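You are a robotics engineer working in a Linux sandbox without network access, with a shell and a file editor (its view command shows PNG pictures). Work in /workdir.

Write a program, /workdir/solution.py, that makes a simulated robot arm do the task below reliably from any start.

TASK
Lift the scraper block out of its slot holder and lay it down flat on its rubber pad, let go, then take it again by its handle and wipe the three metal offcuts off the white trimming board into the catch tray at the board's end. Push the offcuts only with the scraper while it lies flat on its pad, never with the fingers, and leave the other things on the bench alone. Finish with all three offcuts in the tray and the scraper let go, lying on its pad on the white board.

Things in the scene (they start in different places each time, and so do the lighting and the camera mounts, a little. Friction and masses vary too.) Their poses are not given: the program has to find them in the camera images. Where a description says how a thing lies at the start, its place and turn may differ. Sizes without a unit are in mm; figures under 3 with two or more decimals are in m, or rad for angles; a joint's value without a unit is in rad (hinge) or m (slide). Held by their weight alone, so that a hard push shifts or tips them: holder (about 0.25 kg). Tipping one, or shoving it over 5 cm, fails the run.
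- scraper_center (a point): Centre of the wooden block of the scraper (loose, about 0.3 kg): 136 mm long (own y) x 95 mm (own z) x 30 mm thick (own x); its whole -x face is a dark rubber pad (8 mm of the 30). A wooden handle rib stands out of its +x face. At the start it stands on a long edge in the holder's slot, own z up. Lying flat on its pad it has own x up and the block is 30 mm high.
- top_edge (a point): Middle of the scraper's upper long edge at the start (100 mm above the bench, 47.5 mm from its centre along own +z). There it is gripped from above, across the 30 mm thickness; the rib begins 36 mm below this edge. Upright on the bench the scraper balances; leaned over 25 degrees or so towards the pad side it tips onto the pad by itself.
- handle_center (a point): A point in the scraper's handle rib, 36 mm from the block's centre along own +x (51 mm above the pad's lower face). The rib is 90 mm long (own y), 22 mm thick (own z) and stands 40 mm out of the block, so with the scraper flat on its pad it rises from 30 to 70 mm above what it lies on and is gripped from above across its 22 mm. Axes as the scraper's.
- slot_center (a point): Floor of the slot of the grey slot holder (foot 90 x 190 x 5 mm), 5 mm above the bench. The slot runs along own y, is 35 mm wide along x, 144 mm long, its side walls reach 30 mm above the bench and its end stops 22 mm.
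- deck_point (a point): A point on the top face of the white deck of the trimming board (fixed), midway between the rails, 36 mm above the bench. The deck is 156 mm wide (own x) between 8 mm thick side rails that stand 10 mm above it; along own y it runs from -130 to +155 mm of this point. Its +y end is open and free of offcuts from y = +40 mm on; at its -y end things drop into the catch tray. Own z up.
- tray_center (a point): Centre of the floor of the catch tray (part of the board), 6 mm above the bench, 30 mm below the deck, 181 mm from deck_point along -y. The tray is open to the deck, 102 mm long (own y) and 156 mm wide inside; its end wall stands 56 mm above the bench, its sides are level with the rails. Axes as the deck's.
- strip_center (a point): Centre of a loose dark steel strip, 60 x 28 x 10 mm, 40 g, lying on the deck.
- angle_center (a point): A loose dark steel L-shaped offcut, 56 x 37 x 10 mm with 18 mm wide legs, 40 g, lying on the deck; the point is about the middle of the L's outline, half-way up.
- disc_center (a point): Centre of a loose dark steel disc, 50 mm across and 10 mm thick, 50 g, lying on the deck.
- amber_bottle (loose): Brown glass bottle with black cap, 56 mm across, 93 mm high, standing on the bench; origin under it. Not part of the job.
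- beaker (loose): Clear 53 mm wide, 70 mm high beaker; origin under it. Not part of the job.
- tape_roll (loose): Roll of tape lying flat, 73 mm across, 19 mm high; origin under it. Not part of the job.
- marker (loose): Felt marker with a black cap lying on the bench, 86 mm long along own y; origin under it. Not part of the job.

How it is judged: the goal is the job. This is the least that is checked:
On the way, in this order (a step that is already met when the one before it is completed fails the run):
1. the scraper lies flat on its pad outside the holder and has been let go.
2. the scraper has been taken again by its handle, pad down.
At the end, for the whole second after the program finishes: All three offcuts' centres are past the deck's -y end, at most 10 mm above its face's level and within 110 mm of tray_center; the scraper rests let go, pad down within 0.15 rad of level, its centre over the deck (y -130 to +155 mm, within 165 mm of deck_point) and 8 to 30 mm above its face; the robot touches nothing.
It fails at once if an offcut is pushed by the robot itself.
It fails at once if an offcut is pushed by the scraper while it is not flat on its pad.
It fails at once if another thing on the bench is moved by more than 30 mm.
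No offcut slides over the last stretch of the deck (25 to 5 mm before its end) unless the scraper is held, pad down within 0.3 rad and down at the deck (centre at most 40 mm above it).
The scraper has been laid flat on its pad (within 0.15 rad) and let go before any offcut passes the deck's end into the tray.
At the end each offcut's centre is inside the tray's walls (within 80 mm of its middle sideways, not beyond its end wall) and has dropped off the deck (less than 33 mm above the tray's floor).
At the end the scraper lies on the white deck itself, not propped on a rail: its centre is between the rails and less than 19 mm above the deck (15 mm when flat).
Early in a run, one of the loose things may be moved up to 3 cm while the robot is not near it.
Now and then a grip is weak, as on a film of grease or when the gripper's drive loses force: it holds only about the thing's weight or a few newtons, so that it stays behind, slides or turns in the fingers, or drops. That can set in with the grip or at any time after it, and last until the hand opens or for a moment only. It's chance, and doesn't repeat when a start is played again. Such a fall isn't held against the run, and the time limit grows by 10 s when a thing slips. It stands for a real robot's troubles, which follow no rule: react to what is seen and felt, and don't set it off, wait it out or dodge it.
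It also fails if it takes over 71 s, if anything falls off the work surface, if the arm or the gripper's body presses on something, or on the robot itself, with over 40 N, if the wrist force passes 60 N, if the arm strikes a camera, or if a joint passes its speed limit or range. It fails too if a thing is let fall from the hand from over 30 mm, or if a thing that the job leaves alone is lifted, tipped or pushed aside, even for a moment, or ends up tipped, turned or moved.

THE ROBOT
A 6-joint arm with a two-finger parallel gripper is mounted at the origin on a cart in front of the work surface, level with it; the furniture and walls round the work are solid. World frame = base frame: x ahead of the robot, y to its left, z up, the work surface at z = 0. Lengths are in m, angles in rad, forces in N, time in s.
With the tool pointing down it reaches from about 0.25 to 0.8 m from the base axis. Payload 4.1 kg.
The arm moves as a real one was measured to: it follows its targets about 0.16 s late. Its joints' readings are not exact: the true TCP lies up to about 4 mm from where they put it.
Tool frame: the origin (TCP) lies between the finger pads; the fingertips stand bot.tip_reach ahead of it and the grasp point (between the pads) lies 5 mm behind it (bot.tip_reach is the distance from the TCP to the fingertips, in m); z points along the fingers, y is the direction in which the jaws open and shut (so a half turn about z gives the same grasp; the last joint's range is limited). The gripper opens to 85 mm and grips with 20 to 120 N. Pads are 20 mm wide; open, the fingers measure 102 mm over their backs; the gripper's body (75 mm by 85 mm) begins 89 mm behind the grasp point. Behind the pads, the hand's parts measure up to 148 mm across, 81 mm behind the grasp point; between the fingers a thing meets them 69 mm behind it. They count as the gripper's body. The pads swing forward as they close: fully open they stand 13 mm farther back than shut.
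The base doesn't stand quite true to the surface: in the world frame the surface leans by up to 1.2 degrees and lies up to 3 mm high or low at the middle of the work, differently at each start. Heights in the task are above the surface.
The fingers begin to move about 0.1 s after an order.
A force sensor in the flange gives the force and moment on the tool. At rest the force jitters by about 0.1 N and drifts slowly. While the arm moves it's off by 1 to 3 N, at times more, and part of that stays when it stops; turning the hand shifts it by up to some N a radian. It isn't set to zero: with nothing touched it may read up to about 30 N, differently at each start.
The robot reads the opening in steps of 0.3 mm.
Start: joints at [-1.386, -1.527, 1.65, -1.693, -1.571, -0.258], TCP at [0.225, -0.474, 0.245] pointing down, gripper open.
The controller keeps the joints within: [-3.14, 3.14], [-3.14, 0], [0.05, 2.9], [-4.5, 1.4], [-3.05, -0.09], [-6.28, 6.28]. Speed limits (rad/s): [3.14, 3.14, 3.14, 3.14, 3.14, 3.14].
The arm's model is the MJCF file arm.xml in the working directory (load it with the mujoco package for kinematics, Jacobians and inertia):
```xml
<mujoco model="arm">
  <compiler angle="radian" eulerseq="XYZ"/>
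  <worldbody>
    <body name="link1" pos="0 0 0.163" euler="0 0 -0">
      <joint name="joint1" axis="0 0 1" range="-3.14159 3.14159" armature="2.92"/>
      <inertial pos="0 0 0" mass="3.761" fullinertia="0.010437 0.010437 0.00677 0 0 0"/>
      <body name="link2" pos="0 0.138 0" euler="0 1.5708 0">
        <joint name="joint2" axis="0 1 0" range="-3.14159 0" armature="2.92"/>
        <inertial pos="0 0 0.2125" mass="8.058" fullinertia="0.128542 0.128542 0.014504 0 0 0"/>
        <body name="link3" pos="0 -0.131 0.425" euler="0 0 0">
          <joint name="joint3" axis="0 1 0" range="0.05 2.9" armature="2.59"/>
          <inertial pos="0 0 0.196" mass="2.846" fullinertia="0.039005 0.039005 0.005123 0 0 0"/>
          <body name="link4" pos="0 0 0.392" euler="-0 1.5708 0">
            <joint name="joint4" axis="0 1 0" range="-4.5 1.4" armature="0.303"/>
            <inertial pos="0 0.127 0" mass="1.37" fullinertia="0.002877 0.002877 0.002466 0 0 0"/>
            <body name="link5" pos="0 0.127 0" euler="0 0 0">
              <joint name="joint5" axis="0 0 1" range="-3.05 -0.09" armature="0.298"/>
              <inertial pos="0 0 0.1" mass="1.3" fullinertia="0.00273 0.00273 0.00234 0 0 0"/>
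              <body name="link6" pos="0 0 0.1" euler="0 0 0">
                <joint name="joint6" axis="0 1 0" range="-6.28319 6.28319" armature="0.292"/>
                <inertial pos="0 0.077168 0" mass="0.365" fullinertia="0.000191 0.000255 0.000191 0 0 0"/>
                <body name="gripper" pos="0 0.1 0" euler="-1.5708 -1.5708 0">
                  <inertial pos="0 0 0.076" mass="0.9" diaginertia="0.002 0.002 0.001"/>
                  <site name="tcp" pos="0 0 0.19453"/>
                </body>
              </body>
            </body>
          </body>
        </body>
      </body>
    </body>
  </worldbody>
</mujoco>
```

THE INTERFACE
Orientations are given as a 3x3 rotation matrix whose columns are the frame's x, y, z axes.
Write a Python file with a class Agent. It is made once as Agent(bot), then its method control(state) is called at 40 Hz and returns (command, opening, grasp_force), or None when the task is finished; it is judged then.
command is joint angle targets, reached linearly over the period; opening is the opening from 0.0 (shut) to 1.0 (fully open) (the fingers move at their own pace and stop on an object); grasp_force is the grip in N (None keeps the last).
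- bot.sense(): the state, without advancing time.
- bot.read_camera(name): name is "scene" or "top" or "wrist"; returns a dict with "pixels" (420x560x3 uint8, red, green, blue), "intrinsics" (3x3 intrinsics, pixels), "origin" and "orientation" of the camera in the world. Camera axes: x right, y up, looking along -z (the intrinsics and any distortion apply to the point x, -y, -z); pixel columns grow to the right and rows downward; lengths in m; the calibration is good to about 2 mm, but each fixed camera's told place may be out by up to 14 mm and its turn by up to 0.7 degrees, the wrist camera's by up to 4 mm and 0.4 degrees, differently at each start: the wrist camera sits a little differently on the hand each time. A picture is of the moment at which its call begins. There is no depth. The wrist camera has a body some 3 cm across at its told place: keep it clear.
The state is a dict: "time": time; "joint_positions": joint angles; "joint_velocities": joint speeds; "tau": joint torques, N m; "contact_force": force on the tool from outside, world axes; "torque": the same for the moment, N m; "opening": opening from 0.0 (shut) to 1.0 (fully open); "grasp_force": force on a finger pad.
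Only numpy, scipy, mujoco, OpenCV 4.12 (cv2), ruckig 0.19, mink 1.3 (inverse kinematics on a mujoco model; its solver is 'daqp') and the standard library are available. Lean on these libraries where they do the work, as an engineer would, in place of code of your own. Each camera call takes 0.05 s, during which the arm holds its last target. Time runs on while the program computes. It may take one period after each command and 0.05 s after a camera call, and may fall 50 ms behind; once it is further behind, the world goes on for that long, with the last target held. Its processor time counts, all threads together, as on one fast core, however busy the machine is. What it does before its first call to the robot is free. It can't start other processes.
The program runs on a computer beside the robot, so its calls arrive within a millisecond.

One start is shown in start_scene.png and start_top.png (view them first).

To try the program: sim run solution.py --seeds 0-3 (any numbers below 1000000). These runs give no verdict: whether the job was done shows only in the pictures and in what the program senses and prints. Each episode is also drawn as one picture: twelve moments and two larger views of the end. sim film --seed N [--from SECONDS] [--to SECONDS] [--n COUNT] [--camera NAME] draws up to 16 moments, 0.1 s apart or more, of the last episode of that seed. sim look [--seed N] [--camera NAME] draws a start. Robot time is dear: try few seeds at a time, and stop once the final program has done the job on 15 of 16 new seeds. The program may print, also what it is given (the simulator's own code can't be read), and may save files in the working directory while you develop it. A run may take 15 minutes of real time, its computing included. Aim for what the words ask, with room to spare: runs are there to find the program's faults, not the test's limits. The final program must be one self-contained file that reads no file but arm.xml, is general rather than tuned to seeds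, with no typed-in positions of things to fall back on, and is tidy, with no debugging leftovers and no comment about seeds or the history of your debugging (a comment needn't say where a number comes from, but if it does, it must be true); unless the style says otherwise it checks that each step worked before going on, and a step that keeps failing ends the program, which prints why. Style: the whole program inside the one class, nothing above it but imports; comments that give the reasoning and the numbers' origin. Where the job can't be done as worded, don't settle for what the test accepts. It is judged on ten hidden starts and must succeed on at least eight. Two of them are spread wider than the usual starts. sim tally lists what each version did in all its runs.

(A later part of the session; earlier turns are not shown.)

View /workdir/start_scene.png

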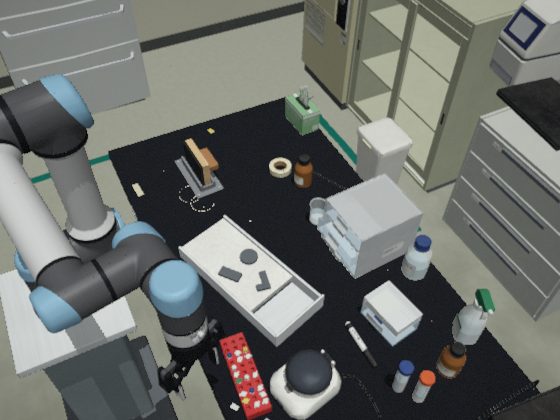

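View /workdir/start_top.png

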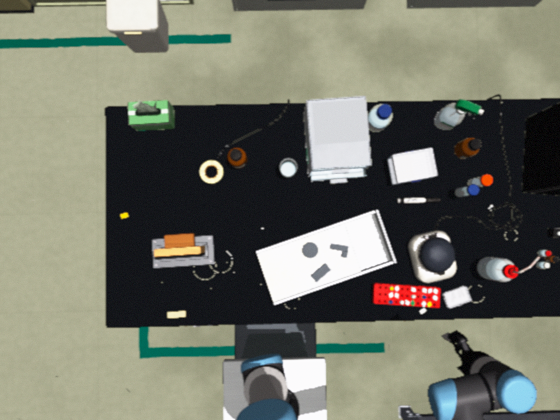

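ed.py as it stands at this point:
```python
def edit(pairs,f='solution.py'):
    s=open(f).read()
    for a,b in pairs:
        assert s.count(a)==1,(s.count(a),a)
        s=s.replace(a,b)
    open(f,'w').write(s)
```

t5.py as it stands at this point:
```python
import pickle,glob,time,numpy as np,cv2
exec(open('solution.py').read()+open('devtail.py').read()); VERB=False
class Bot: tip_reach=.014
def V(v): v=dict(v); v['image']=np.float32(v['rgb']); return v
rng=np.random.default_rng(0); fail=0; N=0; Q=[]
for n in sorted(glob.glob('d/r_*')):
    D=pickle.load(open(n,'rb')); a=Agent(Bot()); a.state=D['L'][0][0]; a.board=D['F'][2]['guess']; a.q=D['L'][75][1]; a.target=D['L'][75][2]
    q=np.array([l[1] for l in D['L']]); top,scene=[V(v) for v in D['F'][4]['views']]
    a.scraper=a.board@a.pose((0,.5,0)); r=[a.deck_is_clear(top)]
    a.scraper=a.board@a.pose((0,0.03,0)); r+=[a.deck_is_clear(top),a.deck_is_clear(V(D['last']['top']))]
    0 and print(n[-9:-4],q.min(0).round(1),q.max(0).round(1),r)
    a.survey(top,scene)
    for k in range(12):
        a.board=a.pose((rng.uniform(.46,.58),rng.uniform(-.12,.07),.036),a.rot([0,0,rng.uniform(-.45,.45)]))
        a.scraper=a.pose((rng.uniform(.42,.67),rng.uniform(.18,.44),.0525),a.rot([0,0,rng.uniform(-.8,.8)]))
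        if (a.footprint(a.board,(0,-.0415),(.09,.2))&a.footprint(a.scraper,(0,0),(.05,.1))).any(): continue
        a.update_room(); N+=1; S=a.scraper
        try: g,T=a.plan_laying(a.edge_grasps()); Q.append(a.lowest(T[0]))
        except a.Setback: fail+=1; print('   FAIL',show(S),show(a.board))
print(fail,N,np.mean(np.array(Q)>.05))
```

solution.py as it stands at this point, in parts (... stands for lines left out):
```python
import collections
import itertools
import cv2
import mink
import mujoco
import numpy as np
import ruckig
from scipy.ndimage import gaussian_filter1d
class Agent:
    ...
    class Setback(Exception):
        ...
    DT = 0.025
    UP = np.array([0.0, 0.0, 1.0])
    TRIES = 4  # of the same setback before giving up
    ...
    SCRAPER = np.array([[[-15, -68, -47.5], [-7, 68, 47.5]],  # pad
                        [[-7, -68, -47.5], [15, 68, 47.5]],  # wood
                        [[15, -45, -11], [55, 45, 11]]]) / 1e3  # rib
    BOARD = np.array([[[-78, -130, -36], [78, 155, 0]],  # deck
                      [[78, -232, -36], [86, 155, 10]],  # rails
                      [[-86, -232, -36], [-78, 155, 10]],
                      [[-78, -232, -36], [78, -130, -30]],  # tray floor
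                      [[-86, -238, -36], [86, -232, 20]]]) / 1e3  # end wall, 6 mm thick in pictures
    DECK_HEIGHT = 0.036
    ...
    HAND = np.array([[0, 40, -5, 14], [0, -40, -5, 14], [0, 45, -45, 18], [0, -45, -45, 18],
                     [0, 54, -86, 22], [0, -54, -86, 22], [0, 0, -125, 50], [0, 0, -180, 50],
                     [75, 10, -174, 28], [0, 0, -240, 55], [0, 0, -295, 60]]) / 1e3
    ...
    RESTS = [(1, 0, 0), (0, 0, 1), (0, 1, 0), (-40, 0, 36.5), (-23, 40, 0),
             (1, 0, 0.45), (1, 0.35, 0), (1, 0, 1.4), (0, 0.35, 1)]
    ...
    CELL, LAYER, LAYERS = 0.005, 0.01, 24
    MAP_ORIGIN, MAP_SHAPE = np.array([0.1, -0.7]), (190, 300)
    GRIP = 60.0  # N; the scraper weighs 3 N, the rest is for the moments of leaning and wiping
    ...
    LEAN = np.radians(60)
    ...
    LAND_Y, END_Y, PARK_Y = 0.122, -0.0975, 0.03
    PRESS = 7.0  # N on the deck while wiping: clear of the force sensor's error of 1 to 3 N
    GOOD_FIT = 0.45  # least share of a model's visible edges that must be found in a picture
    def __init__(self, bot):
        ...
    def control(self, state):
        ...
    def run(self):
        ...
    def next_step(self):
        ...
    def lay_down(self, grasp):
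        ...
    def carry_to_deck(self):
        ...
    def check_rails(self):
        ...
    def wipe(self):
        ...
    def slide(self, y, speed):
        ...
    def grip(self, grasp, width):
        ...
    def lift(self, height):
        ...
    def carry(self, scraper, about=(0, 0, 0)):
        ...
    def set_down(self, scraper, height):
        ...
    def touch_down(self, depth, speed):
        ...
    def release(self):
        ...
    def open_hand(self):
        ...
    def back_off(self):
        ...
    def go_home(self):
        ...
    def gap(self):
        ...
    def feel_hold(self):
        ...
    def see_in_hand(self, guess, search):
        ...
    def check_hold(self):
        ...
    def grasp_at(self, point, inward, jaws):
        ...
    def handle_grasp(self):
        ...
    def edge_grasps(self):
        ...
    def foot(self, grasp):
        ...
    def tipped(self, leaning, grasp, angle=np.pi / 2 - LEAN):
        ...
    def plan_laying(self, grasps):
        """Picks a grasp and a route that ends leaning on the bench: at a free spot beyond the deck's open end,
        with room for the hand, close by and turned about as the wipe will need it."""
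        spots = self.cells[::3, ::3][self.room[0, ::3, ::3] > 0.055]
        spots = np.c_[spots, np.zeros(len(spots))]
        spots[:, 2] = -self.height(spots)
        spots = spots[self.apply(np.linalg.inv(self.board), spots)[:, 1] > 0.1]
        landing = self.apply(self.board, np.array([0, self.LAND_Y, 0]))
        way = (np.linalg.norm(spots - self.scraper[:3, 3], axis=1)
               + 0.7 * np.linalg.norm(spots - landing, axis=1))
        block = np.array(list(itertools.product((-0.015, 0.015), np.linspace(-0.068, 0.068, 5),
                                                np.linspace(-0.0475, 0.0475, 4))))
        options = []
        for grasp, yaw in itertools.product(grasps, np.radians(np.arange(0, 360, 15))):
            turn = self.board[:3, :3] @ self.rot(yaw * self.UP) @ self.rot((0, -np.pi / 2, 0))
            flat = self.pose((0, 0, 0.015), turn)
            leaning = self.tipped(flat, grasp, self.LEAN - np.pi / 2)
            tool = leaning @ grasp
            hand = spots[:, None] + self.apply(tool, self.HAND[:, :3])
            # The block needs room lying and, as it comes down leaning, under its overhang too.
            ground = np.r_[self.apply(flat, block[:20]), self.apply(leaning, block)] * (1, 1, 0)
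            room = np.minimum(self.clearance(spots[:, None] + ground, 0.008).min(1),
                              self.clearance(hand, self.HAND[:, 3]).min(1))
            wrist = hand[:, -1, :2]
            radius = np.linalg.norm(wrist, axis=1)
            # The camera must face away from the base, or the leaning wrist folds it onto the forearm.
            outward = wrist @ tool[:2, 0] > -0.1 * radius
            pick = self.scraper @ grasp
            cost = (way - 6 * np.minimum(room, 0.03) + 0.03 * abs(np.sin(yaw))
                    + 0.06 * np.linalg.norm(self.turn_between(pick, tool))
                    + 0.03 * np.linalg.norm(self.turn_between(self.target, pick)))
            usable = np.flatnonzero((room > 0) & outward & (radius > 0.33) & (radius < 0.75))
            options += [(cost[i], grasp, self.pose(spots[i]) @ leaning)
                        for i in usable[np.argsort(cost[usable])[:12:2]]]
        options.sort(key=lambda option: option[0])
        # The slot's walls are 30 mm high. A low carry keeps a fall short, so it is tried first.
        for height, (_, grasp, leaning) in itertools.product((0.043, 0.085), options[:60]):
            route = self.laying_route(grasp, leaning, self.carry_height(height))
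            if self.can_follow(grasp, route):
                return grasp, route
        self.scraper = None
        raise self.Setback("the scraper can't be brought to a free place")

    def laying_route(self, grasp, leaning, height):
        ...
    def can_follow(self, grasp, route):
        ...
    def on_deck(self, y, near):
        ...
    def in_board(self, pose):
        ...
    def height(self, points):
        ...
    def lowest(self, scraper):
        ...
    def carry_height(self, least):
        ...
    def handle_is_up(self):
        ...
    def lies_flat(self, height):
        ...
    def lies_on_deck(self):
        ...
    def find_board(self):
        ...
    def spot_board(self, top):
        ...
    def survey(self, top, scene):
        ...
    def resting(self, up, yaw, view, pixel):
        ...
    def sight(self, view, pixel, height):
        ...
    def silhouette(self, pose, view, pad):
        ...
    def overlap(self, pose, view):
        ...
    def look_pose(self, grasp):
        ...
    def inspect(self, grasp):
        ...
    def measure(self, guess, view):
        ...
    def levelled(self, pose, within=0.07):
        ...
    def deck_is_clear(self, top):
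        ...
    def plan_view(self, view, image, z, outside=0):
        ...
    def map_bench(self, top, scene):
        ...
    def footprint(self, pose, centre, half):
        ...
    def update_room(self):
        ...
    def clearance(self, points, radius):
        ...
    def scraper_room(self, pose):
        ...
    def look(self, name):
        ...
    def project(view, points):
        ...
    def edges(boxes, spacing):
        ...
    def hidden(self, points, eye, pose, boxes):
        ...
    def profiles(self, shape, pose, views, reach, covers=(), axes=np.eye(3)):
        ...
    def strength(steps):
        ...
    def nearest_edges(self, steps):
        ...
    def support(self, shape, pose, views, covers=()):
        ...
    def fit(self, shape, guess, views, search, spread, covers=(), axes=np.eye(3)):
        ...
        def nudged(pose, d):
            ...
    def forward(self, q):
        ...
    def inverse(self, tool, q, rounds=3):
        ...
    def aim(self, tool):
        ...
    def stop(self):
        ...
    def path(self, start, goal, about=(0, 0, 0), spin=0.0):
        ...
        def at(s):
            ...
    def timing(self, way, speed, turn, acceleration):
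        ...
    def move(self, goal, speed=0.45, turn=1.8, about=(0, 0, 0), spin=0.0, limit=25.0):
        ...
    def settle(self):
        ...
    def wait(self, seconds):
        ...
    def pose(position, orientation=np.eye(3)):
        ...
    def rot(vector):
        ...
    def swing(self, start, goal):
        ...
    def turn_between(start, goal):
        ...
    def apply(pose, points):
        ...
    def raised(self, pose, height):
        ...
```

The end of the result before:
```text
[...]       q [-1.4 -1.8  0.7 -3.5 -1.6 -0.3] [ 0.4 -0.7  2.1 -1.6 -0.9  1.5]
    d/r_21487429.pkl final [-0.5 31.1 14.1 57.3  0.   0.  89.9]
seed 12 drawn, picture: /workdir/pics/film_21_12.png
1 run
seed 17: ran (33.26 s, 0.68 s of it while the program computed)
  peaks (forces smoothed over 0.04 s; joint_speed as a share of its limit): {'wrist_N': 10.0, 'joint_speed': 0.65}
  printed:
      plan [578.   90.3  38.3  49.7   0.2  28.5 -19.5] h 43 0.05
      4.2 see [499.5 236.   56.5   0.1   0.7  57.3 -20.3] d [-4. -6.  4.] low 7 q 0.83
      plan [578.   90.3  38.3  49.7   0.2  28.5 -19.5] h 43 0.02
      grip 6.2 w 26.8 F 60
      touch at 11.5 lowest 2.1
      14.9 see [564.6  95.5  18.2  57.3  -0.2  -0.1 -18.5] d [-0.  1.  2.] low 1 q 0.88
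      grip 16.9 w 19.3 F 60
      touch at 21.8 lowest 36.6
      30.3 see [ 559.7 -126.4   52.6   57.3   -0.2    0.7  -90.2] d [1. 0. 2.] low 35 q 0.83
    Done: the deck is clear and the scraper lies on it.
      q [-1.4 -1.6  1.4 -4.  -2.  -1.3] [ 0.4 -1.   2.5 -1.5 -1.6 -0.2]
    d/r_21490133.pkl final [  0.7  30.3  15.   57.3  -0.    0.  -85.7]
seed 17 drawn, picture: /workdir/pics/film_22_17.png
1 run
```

```bash
cd /workdir; python - <<'E'
from ed import edit
edit([
('''        spots = spots[self.apply(np.linalg.inv(self.board), spots)[:, 1] > 0.1]
''','''        # The handle must then be within the 0.8 m that the arm reaches pointing down.
        spots = spots[(self.apply(np.linalg.inv(self.board), spots)[:, 1] > 0.1)
                      & (np.linalg.norm(spots, axis=1) < 0.78)]
'''),
])
E
OPENBLAS_NUM_THREADS=1 python t5.py; sim film --seed 17 --from 9 --to 14 --n 6; sed -n 1,330p solution.py
```

View /workdir/pics/film_22_17.png

```text
   FAIL [656.9 227.5  52.5   0.    0.   57.3  30.7] [520.6  61.7  36.    0.    0.   57.3  20.1]
1 197 0.015306122448979591
picture: /workdir/pics/part_2_17.png
import collections
import itertools

import cv2
import mink
import mujoco
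import numpy as np
import ruckig
from scipy.ndimage import gaussian_filter1d


class Agent:
    """Lays the scraper on its pad, takes it by the handle and wipes the deck.

    The fixed cameras say roughly where things are and where the bench is free. Exact poses come
    from fitting the things' known edges to wrist pictures, and heights of contact from touch.
    Each step is chosen from how the scraper is seen to lie, so the same loop recovers from slips.
    Motions are generators that yield once per control period. Poses are 4x4 matrices.
    """

    class Setback(Exception):
        """A step did not work; the scraper is to be let go and looked at again."""

    DT = 0.025
    UP = np.array([0.0, 0.0, 1.0])
    TRIES = 4  # of the same setback before giving up

    # Shapes as boxes (low corner, high corner; mm) in each thing's own frame, from the task's sizes.
    SCRAPER = np.array([[[-15, -68, -47.5], [-7, 68, 47.5]],  # pad
                        [[-7, -68, -47.5], [15, 68, 47.5]],  # wood
                        [[15, -45, -11], [55, 45, 11]]]) / 1e3  # rib
    BOARD = np.array([[[-78, -130, -36], [78, 155, 0]],  # deck
                      [[78, -232, -36], [86, 155, 10]],  # rails
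                      [[-86, -232, -36], [-78, 155, 10]],
                      [[-78, -232, -36], [78, -130, -30]],  # tray floor
                      [[-86, -238, -36], [86, -232, 20]]]) / 1e3  # end wall, 6 mm thick in pictures
    DECK_HEIGHT = 0.036
    # Spheres (x, y, z, radius) round the open hand, its camera and the wrist, in the tool frame.
    HAND = np.array([[0, 40, -5, 14], [0, -40, -5, 14], [0, 45, -45, 18], [0, -45, -45, 18],
                     [0, 54, -86, 22], [0, -54, -86, 22], [0, 0, -125, 50], [0, 0, -180, 50],
                     [75, 10, -174, 28], [0, 0, -240, 55], [0, 0, -295, 60]]) / 1e3
    # The scraper's own direction that points up, for each way it may come to rest: on its pad, a
    # long edge, an end, the rib and a long edge, the rib and an end, or propped up on something.
    RESTS = [(1, 0, 0), (0, 0, 1), (0, 1, 0), (-40, 0, 36.5), (-23, 40, 0),
             (1, 0, 0.45), (1, 0.35, 0), (1, 0, 1.4), (0, 0.35, 1)]

    # The map of the bench: 5 mm cells over the arm's reach, in layers 10 mm apart.
    CELL, LAYER, LAYERS = 0.005, 0.01, 24
    MAP_ORIGIN, MAP_SHAPE = np.array([0.1, -0.7]), (190, 300)

    GRIP = 60.0  # N; the scraper weighs 3 N, the rest is for the moments of leaning and wiping
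    # At 60 degrees the scraper is far past its tipping point, its centre has only 22 mm left to
    # sink, and the hand's widest part is still 35 mm above the bench.
    LEAN = np.radians(60)
    # Places of the scraper's centre along the deck. Its front is 47.5 mm ahead, so it lands 34 mm
    # short of the offcuts' area (one may have been moved by 30) and stops 15 mm past the deck's end.
    LAND_Y, END_Y, PARK_Y = 0.122, -0.0975, 0.03
    PRESS = 7.0  # N on the deck while wiping: clear of the force sensor's error of 1 to 3 N
    GOOD_FIT = 0.45  # least share of a model's visible edges that must be found in a picture

    def __init__(self, bot):
        cv2.setNumThreads(1)  # all threads' time counts against the clock
        self.bot = bot
        self.model = mujoco.MjModel.from_xml_path("arm.xml")
        self.kin = mink.Configuration(self.model)
        self.reach_task = mink.FrameTask("tcp", "site", position_cost=1.0, orientation_cost=0.3)
        self.joint_limits = [mink.ConfigurationLimit(self.model, min_distance_from_limits=0.05)]
        self.rng = np.random.default_rng(0)
        self.scraper_edges = self.edges(self.SCRAPER, 0.005)
        self.board_edges = self.edges(self.BOARD, 0.012)
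        self.corners = np.array([list(itertools.product(*box.T)) for box in self.SCRAPER])
        self.cells = self.MAP_ORIGIN + self.CELL * np.indices(self.MAP_SHAPE).transpose(1, 2, 0)
        self.opening = 1.0
        self.scraper = None  # its pose as last known; None when it has to be searched for
        self.held = None  # its pose in the tool frame while it is gripped
        self.board = self.holder = None
        self.camera_shift = {}  # corrections to the fixed cameras' told places
        self.skew = 0.0  # the scraper's turn on the deck while wiping
        self.put_down = False  # it has just been set down and let go, rather than dropped
        self.laid = False  # and has then been seen lying flat on its pad
        self.job = self.run()

    def control(self, state):
        self.state = state
        try:
            next(self.job)
        except StopIteration:
            return None
        return self.q, self.opening, self.GRIP

    # ------------------------------------------------------------------ the job

    def run(self):
        self.q = np.array(self.state["joint_positions"])
        self.home_q = self.q
        self.home = self.target = self.forward(self.q)
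        setbacks = collections.Counter()
        camera = self.bot.read_camera("wrist")
        self.camera_to_tool = np.linalg.inv(self.pose(camera["origin"], camera["orientation"])) @ self.home
        while True:
            try:
                if self.board is None:
                    yield from self.find_board()
                if self.scraper is None:
                    yield from self.go_home()
                    self.survey(self.look("top"), self.look("scene"))
                if (yield from self.next_step()):
                    print("Done: the deck is clear and the scraper lies on it.")
                    return
            except self.Setback as setback:
                why = str(setback)
                setbacks[why] += 1
                print(f"{self.state['time']:.1f} s: {why}")
                yield from self.back_off()
                if setbacks[why] >= self.TRIES:
                    print(f"Giving up after {self.TRIES} tries: {why}")
                    return

    def next_step(self):
        """Looks closely at the scraper and does what its pose calls for. True when all is done."""
        by_handle = self.handle_is_up()
        if by_handle:
            grasp = self.handle_grasp()
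        else:
            grasp, _ = self.plan_laying(self.edge_grasps())
        yield from self.inspect(grasp)
        if not by_handle:
            yield from self.lay_down(grasp)
            return False
        on_deck = self.lies_on_deck()
        self.laid = self.laid or (self.put_down and (on_deck or self.lies_flat(0.0)))
        yield from self.grip(grasp, 0.022)
        if not on_deck:
            yield from self.carry_to_deck()
        if not self.laid:
            # It fell or came to rest propped up, so it has yet to be laid flat and let go.
            yield from self.release()
            self.put_down = True
            return False
        yield from self.wipe()
        yield from self.release()
        yield from self.inspect(grasp)
        if not self.lies_on_deck():
            raise self.Setback("the scraper does not lie flat on the deck")
        yield from self.go_home()
        if not self.deck_is_clear(self.look("top")):
            raise self.Setback("an offcut is still on the deck")
        return True

    def lay_down(self, grasp):
        """Lifts the scraper by an edge, stands it leaning on the bench and lets it sink onto its pad."""
        if self.holder is None:
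            self.holder = self.scraper
            self.update_room()
        _, (lifted, leaned, above, leaning) = self.plan_laying([grasp])
        yield from self.grip(grasp, 0.030)
        yield from self.lift(self.lowest(lifted))
        for pose in (leaned, above):
            yield from self.carry(pose, about=self.foot(grasp))
        self.check_hold()
        yield from self.set_down(leaning, 0.0)
        # As the jaws open the scraper rides down on the lower finger, then slides off its tip.
        yield from self.open_hand()
        self.scraper, self.put_down = self.tipped(leaning, grasp), True
        yield from self.move(self.target @ self.pose((0, 0, -0.04)), speed=0.08)

    def carry_to_deck(self):
        """Carries the scraper by its handle to the deck's open end and lowers it between the rails."""
        start = self.scraper
        landing = self.on_deck(self.LAND_Y, start)
        # 12 mm over the rails, or higher if the map shows something taller on the way.
        for height in self.carry_height(0.058) + np.arange(0, 0.1, 0.02):
            way = self.path(self.raised(start, height - self.lowest(start)),
                            self.raised(landing, height - self.DECK_HEIGHT))
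            if all(self.scraper_room(way(s)) > 0 for s in np.linspace(0, 1, 9)):
                break
        yield from self.lift(height)
        yield from self.carry(self.raised(landing, height - self.DECK_HEIGHT))
        yield from self.settle()
        self.check_rails()
        yield from self.set_down(self.on_deck(self.LAND_Y, start), self.DECK_HEIGHT)

    def check_rails(self):
        """Measures scraper and rails in one picture, so that the camera's error drops out of the
        10 mm that is to spare on each side."""
        view = self.check_hold()
        board, support = self.fit(self.board_edges, self.board, [view], (0.005, 0.005, 0, 0, 0, 0),
                                  (0.005, 0.005, 0.001, 0.001, 0.001, 0.002),
                                  covers=[(self.target @ self.held, self.SCRAPER)])
        if support > self.GOOD_FIT:
            self.board = board

    def wipe(self):
        """Slides the scraper to the deck's end and back to its middle, pressing lightly."""
        y = self.in_board(self.target @ self.held)[1, 3]
        # The first leg draws it back from any offcut and lines it up. The stop halfway keeps an
        # error in the board's turn (under 1 degree) from adding up to more than 2 mm sideways.
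        for stop in (min(y + 0.015, self.LAND_Y), (y + self.END_Y) / 2, self.END_Y):
            self.check_rails()
            self.scraper = self.target @ self.held
            if not self.lies_on_deck():
                raise self.Setback("the scraper does not sit flat between the rails")
            yield from self.slide(stop, 0.06)
        yield from self.slide(self.PARK_Y, 0.10)

    def slide(self, y, speed):
        """Moves the held scraper along the deck to y; the height follows the force on the pad."""
        start = self.target @ self.held
        goal = self.on_deck(y, start) @ self.pose((0, 0, 0), self.rot((self.skew, 0, 0)))
        goal = self.raised(goal, self.lowest(start) - self.DECK_HEIGHT)
        way = self.path(start, goal)
        to_tool = np.linalg.inv(self.held)
        rise = 0.0
        for s in self.timing(lambda s: way(s) @ to_tool, speed, 0.3, 0.4):
            force = self.board[:3, :3].T @ (self.state["contact_force"] - self.free_force)
            rise += self.DT * 0.0004 * (force[2] - self.PRESS)
            self.scraper = self.raised(way(s), rise)
            self.aim(self.scraper @ to_tool)
            yield
            self.feel_hold()
            if self.state["grasp_force"] < 0.5 * self.GRIP:
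                self.stop()
                raise self.Setback("the grip weakened during the wipe")
            if np.linalg.norm(force) > 35:
                self.stop()
                # Offcuts wedged between the rails are tried again with one corner leading;
                # at this skew the scraper still clears each rail by 6 mm.
                self.skew = -0.08 if self.skew > 0 else 0.08
                raise self.Setback("the scraper jammed")

    def grip(self, grasp, width):
        """Closes the hand on the scraper at grasp (the tool's pose in the scraper's frame)."""
        tool = self.scraper @ grasp
        if -tool[2, 2] < np.cos(0.15):  # a slanting grasp is entered along the fingers
            yield from self.move(tool @ self.pose((0, 0, -0.035)), speed=0.2, limit=12)
        yield from self.move(tool, speed=0.2, limit=12)
        yield from self.settle()
        self.free_force = self.state["contact_force"] - 3.0 * self.UP  # as it will be with 0.3 kg
        self.opening = 0.0
        for _ in range(60):
            yield
            if self.state["grasp_force"] > 0.7 * self.GRIP:
                break
        yield from self.wait(0.1)
        self.width = self.gap()
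        if not width - 0.007 < self.width < width + 0.003:  # squeezing takes 3 to 4 mm off the reading
            self.scraper = None
            yield from self.open_hand()
            raise self.Setback("the fingers did not close on the scraper")
        self.held, self.put_down = np.linalg.inv(grasp), False
        # Just gripped, it is off from the plan only by the camera's error of up to 4 mm.
        self.seen_held, _, _ = self.see_in_hand(self.held, (0.004, 0.005, 0.003, 0, 0.01, 0))

    def lift(self, height):
        """Raises the scraper straight up until its lowest corner is at height, and checks it came."""
        yield from self.move(self.raised(self.target, height - self.lowest(self.scraper)), speed=0.12)
        yield from self.wait(0.15)
        before = self.held
        self.check_hold()
        if self.held is not before:
            # A grip that has begun to slide won't last the carry: put it back and grip afresh.
            above = self.lowest(self.target @ self.held) - self.lowest(self.scraper)
            yield from self.move(self.raised(self.target, min(0, 0.008 - above)), speed=0.08)
            raise self.Setback("the scraper slid in the fingers")

    def carry(self, scraper, about=(0, 0, 0)):
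        self.scraper = None  # if it falls from here on, it has to be searched for
        yield from self.move(scraper @ np.linalg.inv(self.held), speed=0.25, turn=1.3,
                             about=self.apply(self.held, np.array(about)))

    def set_down(self, scraper, height):
        """Lowers the scraper onto a surface: quickly to 10 mm above it, then by feel."""
        yield from self.carry(self.raised(scraper, height + 0.01 - self.lowest(scraper)))
        yield from self.settle()
        self.free_force = self.state["contact_force"].copy()
        if not (yield from self.touch_down(0.024, 0.012)):
            raise self.Setback("the scraper found nothing to stand on")

    def touch_down(self, depth, speed):
        """Goes down until the force rises by 4 N, which noise at this pace doesn't reach."""
        start = self.target
        rest = self.state["contact_force"][2]
        for sunk in np.arange(0, depth, speed * self.DT):
            self.aim(self.raised(start, -sunk))
            yield
            self.feel_hold()
            if self.state["contact_force"][2] - rest > 4:
                self.stop()
                yield from self.wait(0.15)
                return True
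        return False

    def release(self):
        yield from self.wait(0.15)
        self.scraper = self.target @ self.held
        yield from self.open_hand()

    def open_hand(self):
        self.held = None
        self.opening = 1.0
        for _ in range(60):
            yield
            if self.state["opening"] > 0.97:
                return

    def back_off(self):
        """After a setback: sets down what is still held, opens the hand and draws it clear."""
        try:
            yield from self.settle()
            if self.held is not None:
                yield from self.touch_down(0.16, 0.018)
                yield from self.release()
        except self.Setback:
            pass  # it fell out meanwhile and will be searched for
        # Empty fingers open only once they are away from where the scraper may have fallen.
        away = self.raised(self.target @ self.pose((0, 0, -0.03)), 0.03)
        yield from self.move(away, speed=0.2, limit=np.inf)
        yield from self.open_hand()

    def go_home(self):
        """Rises clear of the bench and goes to where the arm hides nothing from the fixed cameras."""
        if self.target[2, 3] < 0.18:
            yield from self.move(self.raised(self.target, 0.2 - self.target[2, 3]))
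        # The hand turns back the way it came, so that the last joint doesn't wind up.
        left = self.home_q - self.q
        yield from self.move(self.home, speed=0.6, spin=left[0] - left[5])
        yield from self.settle()

    # ------------------------------------------------------------------ is it still in the hand?
```

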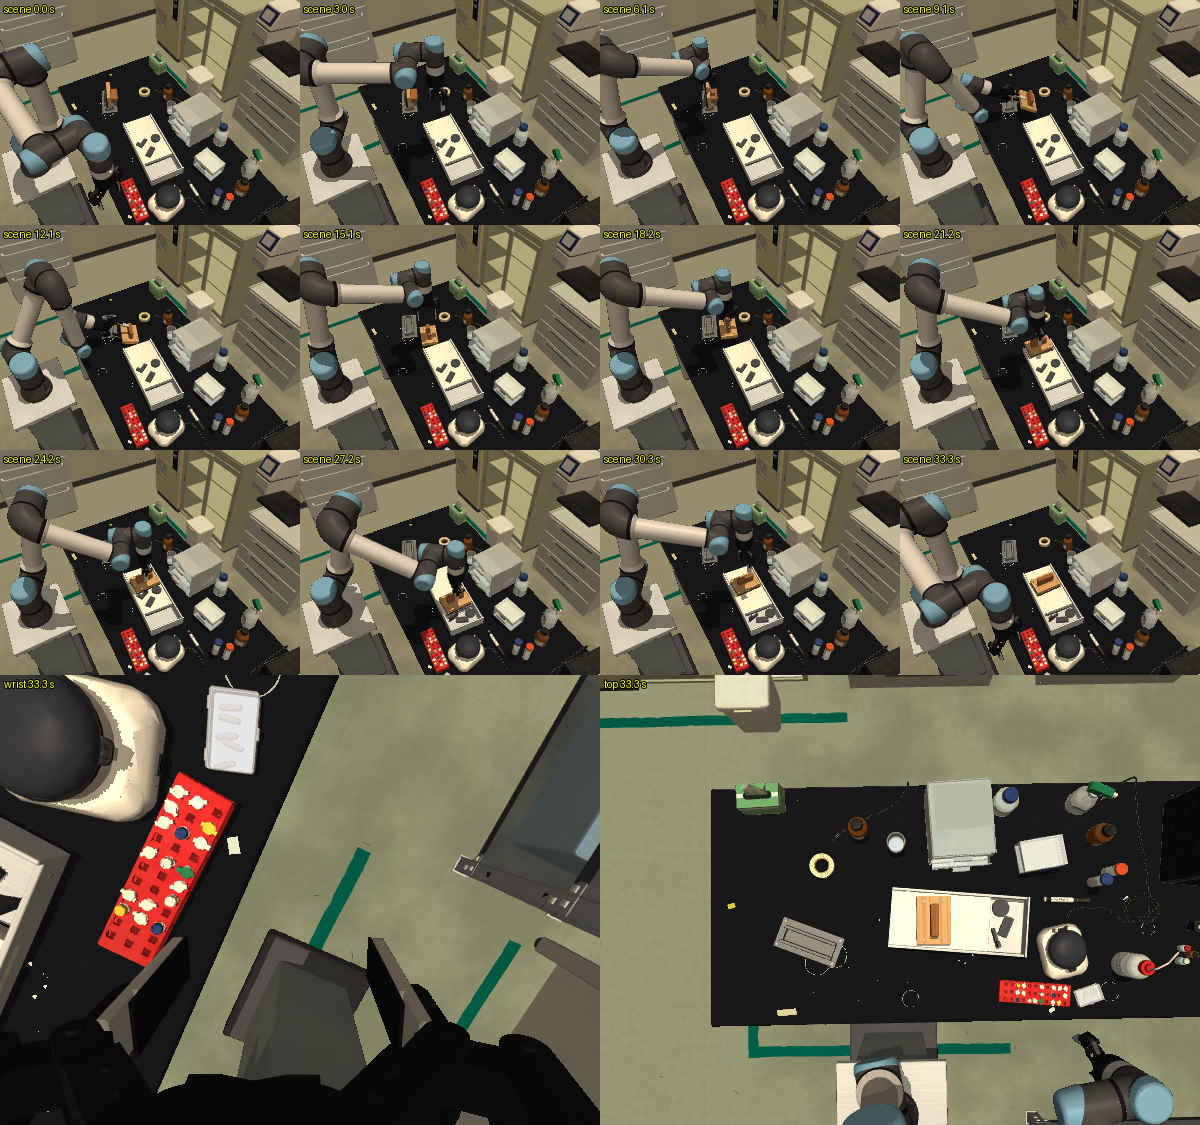

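```bash
cd /workdir; python - <<'E'
from ed import edit
edit([
('''        if not by_handle:
            yield from self.lay_down(grasp)
            return False
        on_deck = self.lies_on_deck()
        self.laid = self.laid or (self.put_down and (on_deck or self.lies_flat(0.0)))
''','''        on_deck = self.lies_on_deck()
        if self.put_down:
            self.put_down = False
            if not (on_deck or self.lies_flat(0.0)):
                raise self.Setback("the scraper did not come to lie flat on its pad")
            self.laid = True
        if not by_handle:
            yield from self.lay_down(grasp)
            return False
'''),
('self.held, self.put_down = np.linalg.inv(grasp), False','self.held = np.linalg.inv(grasp)'),
('TRIES = 4 ','TRIES = 5 '),
('''        self.opening = 1.0
        self.scraper = None  # its''','''        self.state = self.q = self.target = None  # latest readings, joint targets and the tool's pose for them
        self.opening = 1.0
        self.scraper = None  # its'''),
('''        self.board = self.holder = None
''','''        self.seen_held = None  # the same as the wrist camera measured it, with the camera's error
        self.width = self.free_force = None  # finger gap, and force with the scraper hanging free
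        self.board = self.holder = None
        self.heights = self.room = None  # the map
'''),
('''        self.q = np.array(self.state["joint_positions"])
        self.home_q = self.q
''','''        self.home_q = self.q = np.array(self.state["joint_positions"])
'''),
('''        setbacks = collections.Counter()
        camera =''','''        camera ='''),
('''@ self.home
        while''','''@ self.home
        setbacks = collections.Counter()
        while'''),
('''            rise += self.DT''','''            # 0.4 mm/s per N stays stable with the contact's roughly 10 N/mm and the 0.16 s lag.
            rise += self.DT'''),
('''            if np.linalg.norm(force) > 35:
''','''            if np.linalg.norm(force) > 35:  # well short of the wrist's 60 N
'''),
])
E
sed -n '335,720p' solution.py; awk 'length>115' solution.py
```

```bash
cd /workdir; sim run solution.py --seeds 100-107
```

```text
        yield from self.settle()

    # ------------------------------------------------------------------ is it still in the hand?

    def gap(self):
        return 0.085 * self.state["opening"]

    def feel_hold(self):
        if self.held is not None and self.gap() < self.width - 0.006:
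            self.held = None
            if not self.handle_is_up():
                self.scraper = None  # from its edge it may have toppled any way
            self.stop()
            raise self.Setback("the scraper slipped out of the hand")

    def see_in_hand(self, guess, search):
        """The scraper's pose in the tool frame, its support, and the picture."""
        view = self.look("wrist")
        tool = view["tool"]
        seen, support = self.fit(self.scraper_edges, tool @ guess, [view], search,
                                 np.maximum(search, (0.002,) * 3 + (0.005,) * 3), axes=tool[:3, :3])
        return np.linalg.inv(tool) @ seen, support, view

    def check_hold(self):
        """Compares the scraper in the hand with the last look, and allows for any slide."""
        # Between the pads it can only slide in their plane and turn about the jaws' axis.
        seen, support, view = self.see_in_hand(self.seen_held, (0.008, 0, 0.018, 0, 0.15, 0))
        slide = seen @ np.linalg.inv(self.seen_held)
        if support < 0.8 * self.GOOD_FIT:  # the hand's shadow dims the edges
            raise self.Setback("the scraper is not where it was in the hand")
        # With only one end in view the fit wanders by some mm, so the old pose must also fit worse.
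        moved = np.linalg.norm(slide[:3, 3]) > 0.004 or np.linalg.norm(self.turn_between(self.seen_held, seen)) > 0.07
        if moved and support > self.support(self.scraper_edges, view["tool"] @ self.seen_held, [view]) + 0.1:
            self.held, self.seen_held = slide @ self.held, seen
        return view

    # ------------------------------------------------------------------ where to grip and to lay

    def grasp_at(self, point, inward, jaws):
        inward, jaws = np.array(inward, float), np.array(jaws, float)
        return self.pose(point, np.c_[np.cross(jaws, inward), jaws, inward])

    def handle_grasp(self):
        """Across the rib with the fingertips 8 mm over the block, turning the hand least."""
        grasps = [self.grasp_at((0.023 + self.bot.tip_reach, 0, 0), (-1, 0, 0), (0, 0, side))
                  for side in (1, -1)]
        return max(grasps, key=lambda g: (self.scraper @ g)[:3, 0] @ self.target[:3, 0])

    def edge_grasps(self):
        """Across the uppermost edge with the fingertips 24 mm in (the rib begins at 36; from an
        end, at 23, so there they go in 19)."""
        up = self.scraper[2, :3]
        axis, depth = (2, 0.024) if abs(up[2]) > abs(up[1]) else (1, 0.019)
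        outward = np.sign(up[axis]) * np.eye(3)[axis]
        point = outward * (self.SCRAPER[0, 1, axis] - depth + self.bot.tip_reach)
        return [self.grasp_at(point, -outward, (side, 0, 0)) for side in (1, -1)]

    def foot(self, grasp):
        """The middle of the pad's edge opposite the grasp, on which the scraper tips."""
        return grasp[:3, 2] * self.SCRAPER[0, 1] + (-0.015, 0, 0)

    def tipped(self, leaning, grasp, angle=np.pi / 2 - LEAN):
        """The leaning scraper, turned about its foot towards the pad's side."""
        foot = self.foot(grasp)
        turn = self.rot(angle * np.cross((1, 0, 0), -grasp[:3, 2]))
        return leaning @ self.pose(foot - turn @ foot, turn)

    def plan_laying(self, grasps):
        """Picks a grasp and a route that ends leaning on the bench: at a free spot beyond the deck's open end,
        with room for the hand, close by and turned about as the wipe will need it."""
        spots = self.cells[::3, ::3][self.room[0, ::3, ::3] > 0.055]
        spots = np.c_[spots, np.zeros(len(spots))]
        spots[:, 2] = -self.height(spots)
        # The handle must then be within the 0.8 m that the arm reaches pointing down.
        spots = spots[(self.apply(np.linalg.inv(self.board), spots)[:, 1] > 0.1)
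                      & (np.linalg.norm(spots, axis=1) < 0.78)]
        landing = self.apply(self.board, np.array([0, self.LAND_Y, 0]))
        way = (np.linalg.norm(spots - self.scraper[:3, 3], axis=1)
               + 0.7 * np.linalg.norm(spots - landing, axis=1))
        block = np.array(list(itertools.product((-0.015, 0.015), np.linspace(-0.068, 0.068, 5),
                                                np.linspace(-0.0475, 0.0475, 4))))
        options = []
        for grasp, yaw in itertools.product(grasps, np.radians(np.arange(0, 360, 15))):
            turn = self.board[:3, :3] @ self.rot(yaw * self.UP) @ self.rot((0, -np.pi / 2, 0))
            flat = self.pose((0, 0, 0.015), turn)
            leaning = self.tipped(flat, grasp, self.LEAN - np.pi / 2)
            tool = leaning @ grasp
            hand = spots[:, None] + self.apply(tool, self.HAND[:, :3])
            # The block needs room lying and, as it comes down leaning, under its overhang too.
            ground = np.r_[self.apply(flat, block[:20]), self.apply(leaning, block)] * (1, 1, 0)
            room = np.minimum(self.clearance(spots[:, None] + ground, 0.008).min(1),
                              self.clearance(hand, self.HAND[:, 3]).min(1))
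            wrist = hand[:, -1, :2]
            radius = np.linalg.norm(wrist, axis=1)
            # The camera must face away from the base, or the leaning wrist folds it onto the forearm.
            outward = wrist @ tool[:2, 0] > -0.1 * radius
            pick = self.scraper @ grasp
            cost = (way - 6 * np.minimum(room, 0.03) + 0.03 * abs(np.sin(yaw))
                    + 0.06 * np.linalg.norm(self.turn_between(pick, tool))
                    + 0.03 * np.linalg.norm(self.turn_between(self.target, pick)))
            usable = np.flatnonzero((room > 0) & outward & (radius > 0.33) & (radius < 0.75))
            options += [(cost[i], grasp, self.pose(spots[i]) @ leaning)
                        for i in usable[np.argsort(cost[usable])[:12:2]]]
        options.sort(key=lambda option: option[0])
        # The slot's walls are 30 mm high. A low carry keeps a fall short, so it is tried first.
        for height, (_, grasp, leaning) in itertools.product((0.043, 0.085), options[:60]):
            route = self.laying_route(grasp, leaning, self.carry_height(height))
            if self.can_follow(grasp, route):
                return grasp, route
        self.scraper = None
        raise self.Setback("the scraper can't be brought to a free place")

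    def laying_route(self, grasp, leaning, height):
        """The scraper lifted, leaned, above its place, and down. It leans past its tipping point of
        25 degrees before it travels, so that if it slips it falls on its pad and not on its rib."""
        lifted = self.raised(self.scraper, height - self.lowest(self.scraper))
        leaned = self.tipped(lifted, grasp, max(0, np.radians(28) - np.arcsin(self.scraper[2, 0])))
        return lifted, self.raised(leaned, height - self.lowest(leaned)), self.raised(leaning, height), leaning

    def can_follow(self, grasp, route):
        """Is the route within reach, and clear for the scraper, the hand and the wrist?"""
        lifted, leaned, above, leaning = route
        way = self.path(leaned, above, self.foot(grasp))
        poses = [way(s) for s in np.linspace(0, 1, 9)]
        if min(self.scraper_room(pose) for pose in poses[1:]) <= 0:
            return False
        q = self.q
        tools = [pose @ grasp for pose in (self.scraper, lifted, *poses, leaning)]
        for tool in (self.look_pose(grasp), tools[0] @ self.pose((0, 0, -0.035)), *tools):
            q = self.inverse(tool, q, 30)
            reached = np.abs(self.forward(q) - tool).max() < 1e-3
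            # Not folded tight, off the wrist's singularity, with turn left for the steps after.
            comfortable = q[2] < 2.7 and q[3] > -4.1 and abs(np.sin(q[4])) > 0.3 and abs(q[5]) < 4
            wrist = np.array([self.kin.data.body(name).xpos for name in ("link4", "link5")])
            clear = (self.clearance(wrist, 0.07).min() > 0 and self.height(wrist).min() > 0.09
                     and self.clearance(self.apply(tool, self.HAND[4:, :3]), self.HAND[4:, 3]).min() > 0)
            if not (reached and comfortable and clear):
                return False
        return True

    def on_deck(self, y, near):
        """The scraper flat across the deck at y; of its two like turns, the one closer to near."""
        across = self.board[:3, 0] * np.sign(self.board[:3, 0] @ near[:3, 1])
        up = self.board[:3, 2]
        return self.pose(self.apply(self.board, np.array([0, y, 0.015])),
                         np.c_[up, across, np.cross(up, across)])

    def in_board(self, pose):
        return np.linalg.inv(self.board) @ pose

    def height(self, points):
        """Above the bench, whose plane is the board's underside."""
        return (points - self.board[:3, 3]) @ self.board[:3, 2] + self.DECK_HEIGHT

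    def lowest(self, scraper):
        return self.height(self.apply(scraper, self.corners)).min()

    def carry_height(self, least):
        """At least 15 mm above where the scraper rests, in case that is on top of something."""
        return max(least, self.lowest(self.scraper) + 0.015)

    def handle_is_up(self):
        return self.scraper is not None and self.scraper[2, 0] > np.cos(np.radians(45))

    def lies_flat(self, height):
        return (self.in_board(self.scraper)[2, 0] > np.cos(0.06)
                and abs(self.height(self.scraper[:3, 3]) - 0.015 - height) < 0.011)

    def lies_on_deck(self):
        """Flat at the deck's height with no corner on a rail (2 mm allowed for the measurement)."""
        pose = self.in_board(self.scraper)
        return (self.lies_flat(self.DECK_HEIGHT) and -0.13 < pose[1, 3] < 0.155
                and np.abs(self.apply(pose, self.corners)[..., 0]).max() < 0.08)

    # ------------------------------------------------------------------ finding things

    def find_board(self):
        """Spots the board from above, measures it with the wrist camera, then surveys the rest."""
        top, scene = self.look("top"), self.look("scene")
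        middle, yaw = self.spot_board(top)
        # From 0.3 m the board fills the picture's width, with the hand over its near rail.
        turn = self.rot(yaw * self.UP)
        yield from self.move(self.pose(np.r_[middle, 0.3] - 0.01 * turn[:, 0],
                                       turn @ np.diag([1.0, -1, -1])))
        yield from self.settle()
        view = self.look("wrist")
        # The outline is the same both ways round; the step down to the tray tells the ends apart.
        step = self.edges(self.BOARD[:1], 0.004)
        step["points"], step["along"] = (step[key][(step["points"][:, 1:] == (-0.13, 0)).all(1)]
                                         for key in ("points", "along"))
        fits = []
        for flip in (0, np.pi):
            guess = (self.pose(np.r_[middle, self.DECK_HEIGHT], self.rot((yaw + flip) * self.UP))
                     @ self.pose((0, 0.0415, 0)))
            board, support = self.fit(self.board_edges, guess, [view], (0.035, 0.035, 0, 0, 0, 0.05),
                                      (0.03, 0.03, 0.005, 0.012, 0.012, 0.1))
            fits.append((support + self.support(step, board, [view]), support, board))
        _, support, board = max(fits, key=lambda fit: fit[0])
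        if support < self.GOOD_FIT:
            yield from self.go_home()
            raise self.Setback("the board was not found")
        self.board = board
        # A fixed camera's errors of place and turn amount to one shift across the work area.
        for fixed in (top, scene):
            seen, _ = self.fit(self.board_edges, board, [fixed], (0.045, 0.045, 0, 0, 0, 0.015),
                               (0.04, 0.04, 0.0005, 0.001, 0.001, 0.01))
            self.camera_shift[fixed["name"]] = board[:3, 3] - seen[:3, 3]
            fixed["eye"] = fixed["eye"] + self.camera_shift[fixed["name"]]
        self.survey(top, scene)

    def spot_board(self, top):
        """Middle and turn of the best match to a bright 172 x 393 mm rectangle in a dark rim."""
        bright = self.plan_view(top, top["image"].min(2), 0.04)
        offsets = (np.indices((101, 101)).transpose(1, 2, 0) - 50) * self.CELL
        matches = []
        for yaw in np.radians(np.arange(-90, 90, 4)):
            beyond = (np.abs(offsets @ self.rot(yaw * self.UP)[:2, :2]) - (0.086, 0.1965)).max(2)
            inside, rim = beyond < 0, (beyond > 0) & (beyond < 0.02)
            score = cv2.filter2D(bright, -1, np.float32(inside / inside.sum() - rim / rim.sum()))
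            matches.append((score.max(), self.cells.reshape(-1, 2)[score.argmax()], yaw))
        return max(matches, key=lambda match: match[0])[1:]

    def survey(self, top, scene):
        """Finds the scraper, however it lies, and maps the bench, from the fixed cameras."""
        for view in (top, scene):
            hsv = cv2.cvtColor(view["rgb"], cv2.COLOR_RGB2HSV)
            view["wood"] = cv2.inRange(hsv, (7, 75, 60), (28, 225, 255)) // 255
        blobs = cv2.morphologyEx(top["wood"], cv2.MORPH_CLOSE, np.ones((3, 3), np.uint8))
        _, _, stats, centres = cv2.connectedComponentsWithStats(blobs)
        rests = [self.UP] if self.holder is None else self.RESTS  # it starts upright
        guesses = []
        # At 3 mm a pixel the wood covers from about 250 pixels (on its rib) to 1700 (flat).
        for centre, rest in itertools.product(centres[(stats[:, 4] > 150) & (stats[:, 4] < 2600)], rests):
            poses = [self.resting(rest, yaw, top, centre) for yaw in np.radians(np.arange(0, 360, 15))]
            scores = [self.overlap(pose, top) for pose in poses]
            for i in np.argsort(scores)[-3:]:
                guesses.append((scores[i] + self.overlap(poses[i], scene), poses[i]))
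                if self.holder is not None:
                    # Once handled it may lie on the holder or the deck, as only the side view shows.
                    sight = top["eye"] - poses[i][:3, 3]
                    higher = self.pose(0.031 * sight / sight[2]) @ poses[i]
                    guesses.append((scores[i] + self.overlap(higher, scene) - 0.05, higher))
        fits = []
        for _, guess in sorted(guesses, key=lambda guess: -guess[0])[:6]:
            pose, support = self.fit(self.scraper_edges, guess, [top, scene],
                                     (0.012, 0.012, 0, 0.05, 0.05, 0.15), (0.02, 0.02, 0.001, 0.05, 0.05, 0.2))
            # At this distance a tilt of 15 degrees barely shows, so a tie goes to resting squarely.
            square = 0.1 * (np.abs(pose[2, :3]).max() > np.cos(0.1))
            fits.append((support + self.overlap(pose, top) + self.overlap(pose, scene) + square, pose))
        score, pose = max(fits, key=lambda fit: fit[0], default=(0, None))
        if score < 1.1:  # of 3: two overlaps and the edges' support
            raise self.Setback("the scraper was not found")
        self.scraper = self.levelled(pose)
        self.map_bench(top, scene)

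    def resting(self, up, yaw, view, pixel):
        """The scraper on the bench with its own direction up upward, its wood centred on a pixel.
        It is put 2.5 mm high, midway between the bench and the slot's floor."""
        turn = self.rot(yaw * self.UP) @ self.swing(up, self.UP)
        height = 0.0025 - (self.corners @ turn[2]).min()
        mask, window = self.silhouette(self.pose(self.sight(view, pixel, height), turn), view, pad=0)
        moments = cv2.moments(mask)
        centre = np.array([moments["m10"], moments["m01"]]) / max(moments["m00"], 1)
        centre += (window[1].start, window[0].start)
        return self.pose(self.sight(view, 2 * pixel - centre, height), turn)

    def sight(self, view, pixel, height):
        """Where a pixel's line of sight passes a height above the bench."""
        ray = np.linalg.solve(view["KR"], np.r_[pixel, 1])
        return view["eye"] + ray * (height - self.height(view["eye"])) / (ray @ self.board[:3, 2])

    def silhouette(self, pose, view, pad):
        """The scraper's wood as 1 and its pad as pad, in a window; and that window's slices."""
        pixels = np.round(self.project(view, self.apply(pose, self.corners))).astype(np.int32)
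        low = np.clip(pixels.min((0, 1)) - 6, 0, (559, 419))
        high = np.clip(pixels.max((0, 1)) + 7, low + 1, (560, 420))
        mask = np.zeros((high - low)[::-1], np.uint8)
        from_rib_side = (view["eye"] - pose[:3, 3]) @ pose[:3, 0] > 0
        for box in (0, 1, 2) if from_rib_side else (2, 1, 0):
            cv2.fillConvexPoly(mask, cv2.convexHull(np.int32(pixels[box] - low)), 1 if box else pad)
        return mask, np.s_[low[1]:high[1], low[0]:high[0]]

    def overlap(self, pose, view):
        mask, window = self.silhouette(pose, view, pad=0)
        wood = view["wood"][window]
        return np.count_nonzero(mask & wood) / max(1, np.count_nonzero(mask | wood))

    def look_pose(self, grasp):
        """Pointing down from 0.1 m above a grasp, the whole scraper shows between the open fingers."""
        tool = self.scraper @ grasp
        return self.pose(tool[:3, 3] + 0.1 * self.UP, self.swing(tool[:3, 2], -self.UP) @ tool[:3, :3])

    def inspect(self, grasp):
        """Measures the scraper with the wrist camera from above the grasp."""
        for _ in range(3):
            guess = self.scraper
            yield from self.move(self.look_pose(grasp))
            yield from self.settle()
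            pose, support = self.measure(guess, self.look("wrist"))
            if support < self.GOOD_FIT:
                break
            self.scraper = self.levelled(pose)
            if np.linalg.norm(pose[:3, 3] - guess[:3, 3]) < 0.015:
                return
        self.scraper = None
        raise self.Setback("the scraper is not where it was expected")

    def measure(self, guess, view):
        """The scraper's pose in a wrist picture, and its support."""
        # First tilted as expected, or square on the bench as it most often rests, and anywhere
        # within the 30 mm by which it may have been moved.
        square = self.levelled(guess, 0.6)
        square = self.raised(square, 0.0025 - self.lowest(square))
        pose, support = max((self.fit(self.scraper_edges, start, [view], (0.035, 0.035, 0, 0, 0, 0.15),
                                      (0.03, 0.03, 0.004, 0.01, 0.01, 0.2)) for start in (guess, square)),
                            key=lambda fit: fit[1])
        # The rib's ends are easily taken for the block's, 23 mm further out: try lengthwise again.
        shifted = self.fit(self.scraper_edges, pose, [view], (0, 0.035, 0, 0, 0, 0),
                           (0.003, 0.03, 0.003, 0.01, 0.01, 0.01), axes=pose[:3, :3])
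        pose, support = max((pose, support), shifted, key=lambda fit: fit[1])
        # Then free to tilt and to move along the line of sight; believed only if clearly better.
        axes = self.swing(self.UP, view["eye"] - pose[:3, 3])
        for _ in range(2):
            free, better = self.fit(self.scraper_edges, pose, [view], (0.004, 0.004, 0.03, 0.15, 0.15, 0.05),
                                    (0.02, 0.02, 0.03, 0.2, 0.2, 0.2), axes=axes)
            if better > support + 0.07:
                pose, support = free, better
        return pose, support

    def levelled(self, pose, within=0.07):
        """If nearly flat or upright it is taken to be so: the bench's lean is known better."""
        up = self.board[:3, 2]
        cosines = up @ pose[:3, :3]
        k = np.abs(cosines).argmax()
        if abs(cosines[k]) < np.cos(within):
            return pose
        return self.pose(pose[:3, 3], self.swing(np.sign(cosines[k]) * pose[:3, k], up) @ pose[:3, :3])

    def deck_is_clear(self, top):
        """True if no dark patch a third the size of the smallest offcut (1350 mm2) shows on the deck."""
        bright = self.plan_view(top, top["image"].mean(2), self.board[2, 3])
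        points = np.dstack([self.cells, np.full(self.MAP_SHAPE, self.board[2, 3])])
        x, y, _ = self.apply(np.linalg.inv(self.board), points).transpose(2, 0, 1)
        parked = self.in_board(self.scraper)[1, 3]
        # Rails, ends and the scraper with its shadow are left out.
        deck = (np.abs(x) < 0.07) & (y > -0.125) & (y < 0.15) & (np.abs(y - parked) > 0.07)
        dark = np.uint8(deck & (bright < 0.7 * np.percentile(bright[deck], 75)))
        return cv2.morphologyEx(dark, cv2.MORPH_OPEN, np.ones((3, 3), np.uint8)).sum() * self.CELL ** 2 < 450e-6

    # ------------------------------------------------------------------ the map of the bench

    def plan_view(self, view, image, z, outside=0):
        """An image redrawn on the map's grid as if all it shows lay at height z."""
        x, y, z = np.r_[self.MAP_ORIGIN, z] - view["eye"]
        homography = view["KR"] @ np.array([[0, self.CELL, x], [self.CELL, 0, y], [0, 0, z]])
        return cv2.warpPerspective(image, homography, self.MAP_SHAPE[::-1], borderValue=outside,
                                   flags=cv2.INTER_LINEAR | cv2.WARP_INVERSE_MAP)

    def map_bench(self, top, scene):
        """The bench is black: space is free where either camera sees through it to black."""
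        things = []
        for view in (top, scene):
            mask = np.uint8((view["rgb"].max(2) > 75) | (np.ptp(view["rgb"], axis=2) > 25))
            # Opening drops stains and crumbs; closing fills in black caps and lids.
            mask = cv2.morphologyEx(mask, cv2.MORPH_OPEN, np.ones((4, 4), np.uint8))
            things.append(cv2.morphologyEx(mask, cv2.MORPH_CLOSE, np.ones((7, 7), np.uint8)))
        outline, window = self.silhouette(self.scraper, top, pad=1)
        things[0][window] &= 1 - cv2.dilate(outline, None, iterations=3)  # it is not in its own way
        bare = self.plan_view(top, things[0], 0.0, 1) == 0
        rows, columns = (np.flatnonzero(n > 0.4 * n.max()) for n in (bare.sum(1), bare.sum(0)))
        bench = np.zeros(self.MAP_SHAPE, bool)
        bench[rows[0] + 5:rows[-1] - 4, columns[0] + 5:columns[-1] - 4] = True  # 25 mm in from its edges
        # The board and the holder (with 20 mm round them) are left out: their sizes are known.
        holder = self.scraper if self.holder is None else self.holder
        stack = (bench & ~self.footprint(self.board, (0, -0.0415), (0.106, 0.2165))
                 & ~self.footprint(holder, (0, 0), (0.065, 0.115)))
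        self.heights = np.where(bench, 0.0, self.LAYER / 2)  # off the bench nothing can be laid
        for z in self.LAYER * np.arange(1, self.LAYERS + 1):
            for view, mask in zip((top, scene), things):
                stack = stack & (self.plan_view(view, cv2.dilate(mask, None), z, 1) > 0)
            if z > 0.025:  # what is under 25 mm wide is low, and only has something behind it
                stack = cv2.morphologyEx(np.uint8(stack), cv2.MORPH_OPEN, np.ones((5, 5), np.uint8)) > 0
            # Grown by 30 mm, by which a loose thing may yet be moved, and in height for black caps.
            grown = cv2.dilate(np.uint8(stack), cv2.getStructuringElement(cv2.MORPH_ELLIPSE, (13, 13)))
            self.heights[grown > 0] = 1.3 * z + self.LAYER
        self.update_room()
        moved = np.linalg.norm(slide[:3, 3]) > 0.004 or np.linalg.norm(self.turn_between(self.seen_held, seen)) > 0.07
```

```text
seed 100: ran (32.7 s, 0.68 s of it while the program computed)
  peaks (forces smoothed over 0.04 s; joint_speed as a share of its limit): {'wrist_N': 16.0, 'joint_speed': 0.66}
  printed:
    Done: the deck is clear and the scraper lies on it.
seed 101: ran (34.6 s, 0.7 s of it while the program computed)
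  peaks (forces smoothed over 0.04 s; joint_speed as a share of its limit): {'wrist_N': 9.27, 'joint_speed': 0.67}
  printed:
    Done: the deck is clear and the scraper lies on it.
seed 102: ran (34.61 s, 0.71 s of it while the program computed)
  peaks (forces smoothed over 0.04 s; joint_speed as a share of its limit): {'wrist_N': 9.59, 'joint_speed': 0.67}
  printed:
    Done: the deck is clear and the scraper lies on it.
seed 103: ran (32.07 s, 0.72 s of it while the program computed)
  peaks (forces smoothed over 0.04 s; joint_speed as a share of its limit): {'wrist_N': 15.98, 'joint_speed': 0.63}
  printed:
    Done: the deck is clear and the scraper lies on it.
seed 104: ran (40.98 s, 0.85 s of it while the program computed)
  peaks (forces smoothed over 0.04 s; joint_speed as a share of its limit): {'wrist_N': 15.82, 'joint_speed': 0.67}
  printed:
    8.3 s: the scraper slid in the fingers
    Done: the deck is clear and the scraper lies on it.
seed 105: ran (32.72 s, 0.62 s of it while the program computed)
  peaks (forces smoothed over 0.04 s; joint_speed as a share of its limit): {'wrist_N': 13.16, 'joint_speed': 0.64}
  printed:
    Done: the deck is clear and the scraper lies on it.
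seed 106: ran (37.44 s, 0.69 s of it while the program computed)
  peaks (forces smoothed over 0.04 s; joint_speed as a share of its limit): {'wrist_N': 11.18, 'joint_speed': 0.57}
  printed:
    17.1 s: the scraper slipped out of the hand
    Done: the deck is clear and the scraper lies on it.
seed 107: ran (32.51 s, 0.73 s of it while the program computed)
  peaks (forces smoothed over 0.04 s; joint_speed as a share of its limit): {'wrist_N': 23.36, 'joint_speed': 0.58}
  printed:
    Done: the deck is clear and the scraper lies on it.
seed 100 drawn, picture: /workdir/pics/film_30_100.png
seed 101 drawn, picture: /workdir/pics/film_30_101.png
seed 102 drawn, picture: /workdir/pics/film_30_102.png
seed 103 drawn, picture: /workdir/pics/film_30_103.png
seed 104 drawn, picture: /workdir/pics/film_30_104.png
seed 105 drawn, picture: /workdir/pics/film_30_105.png
seed 106 drawn, picture: /workdir/pics/film_30_106.png
seed 107 drawn, picture: /workdir/pics/film_30_107.png
8 run
```

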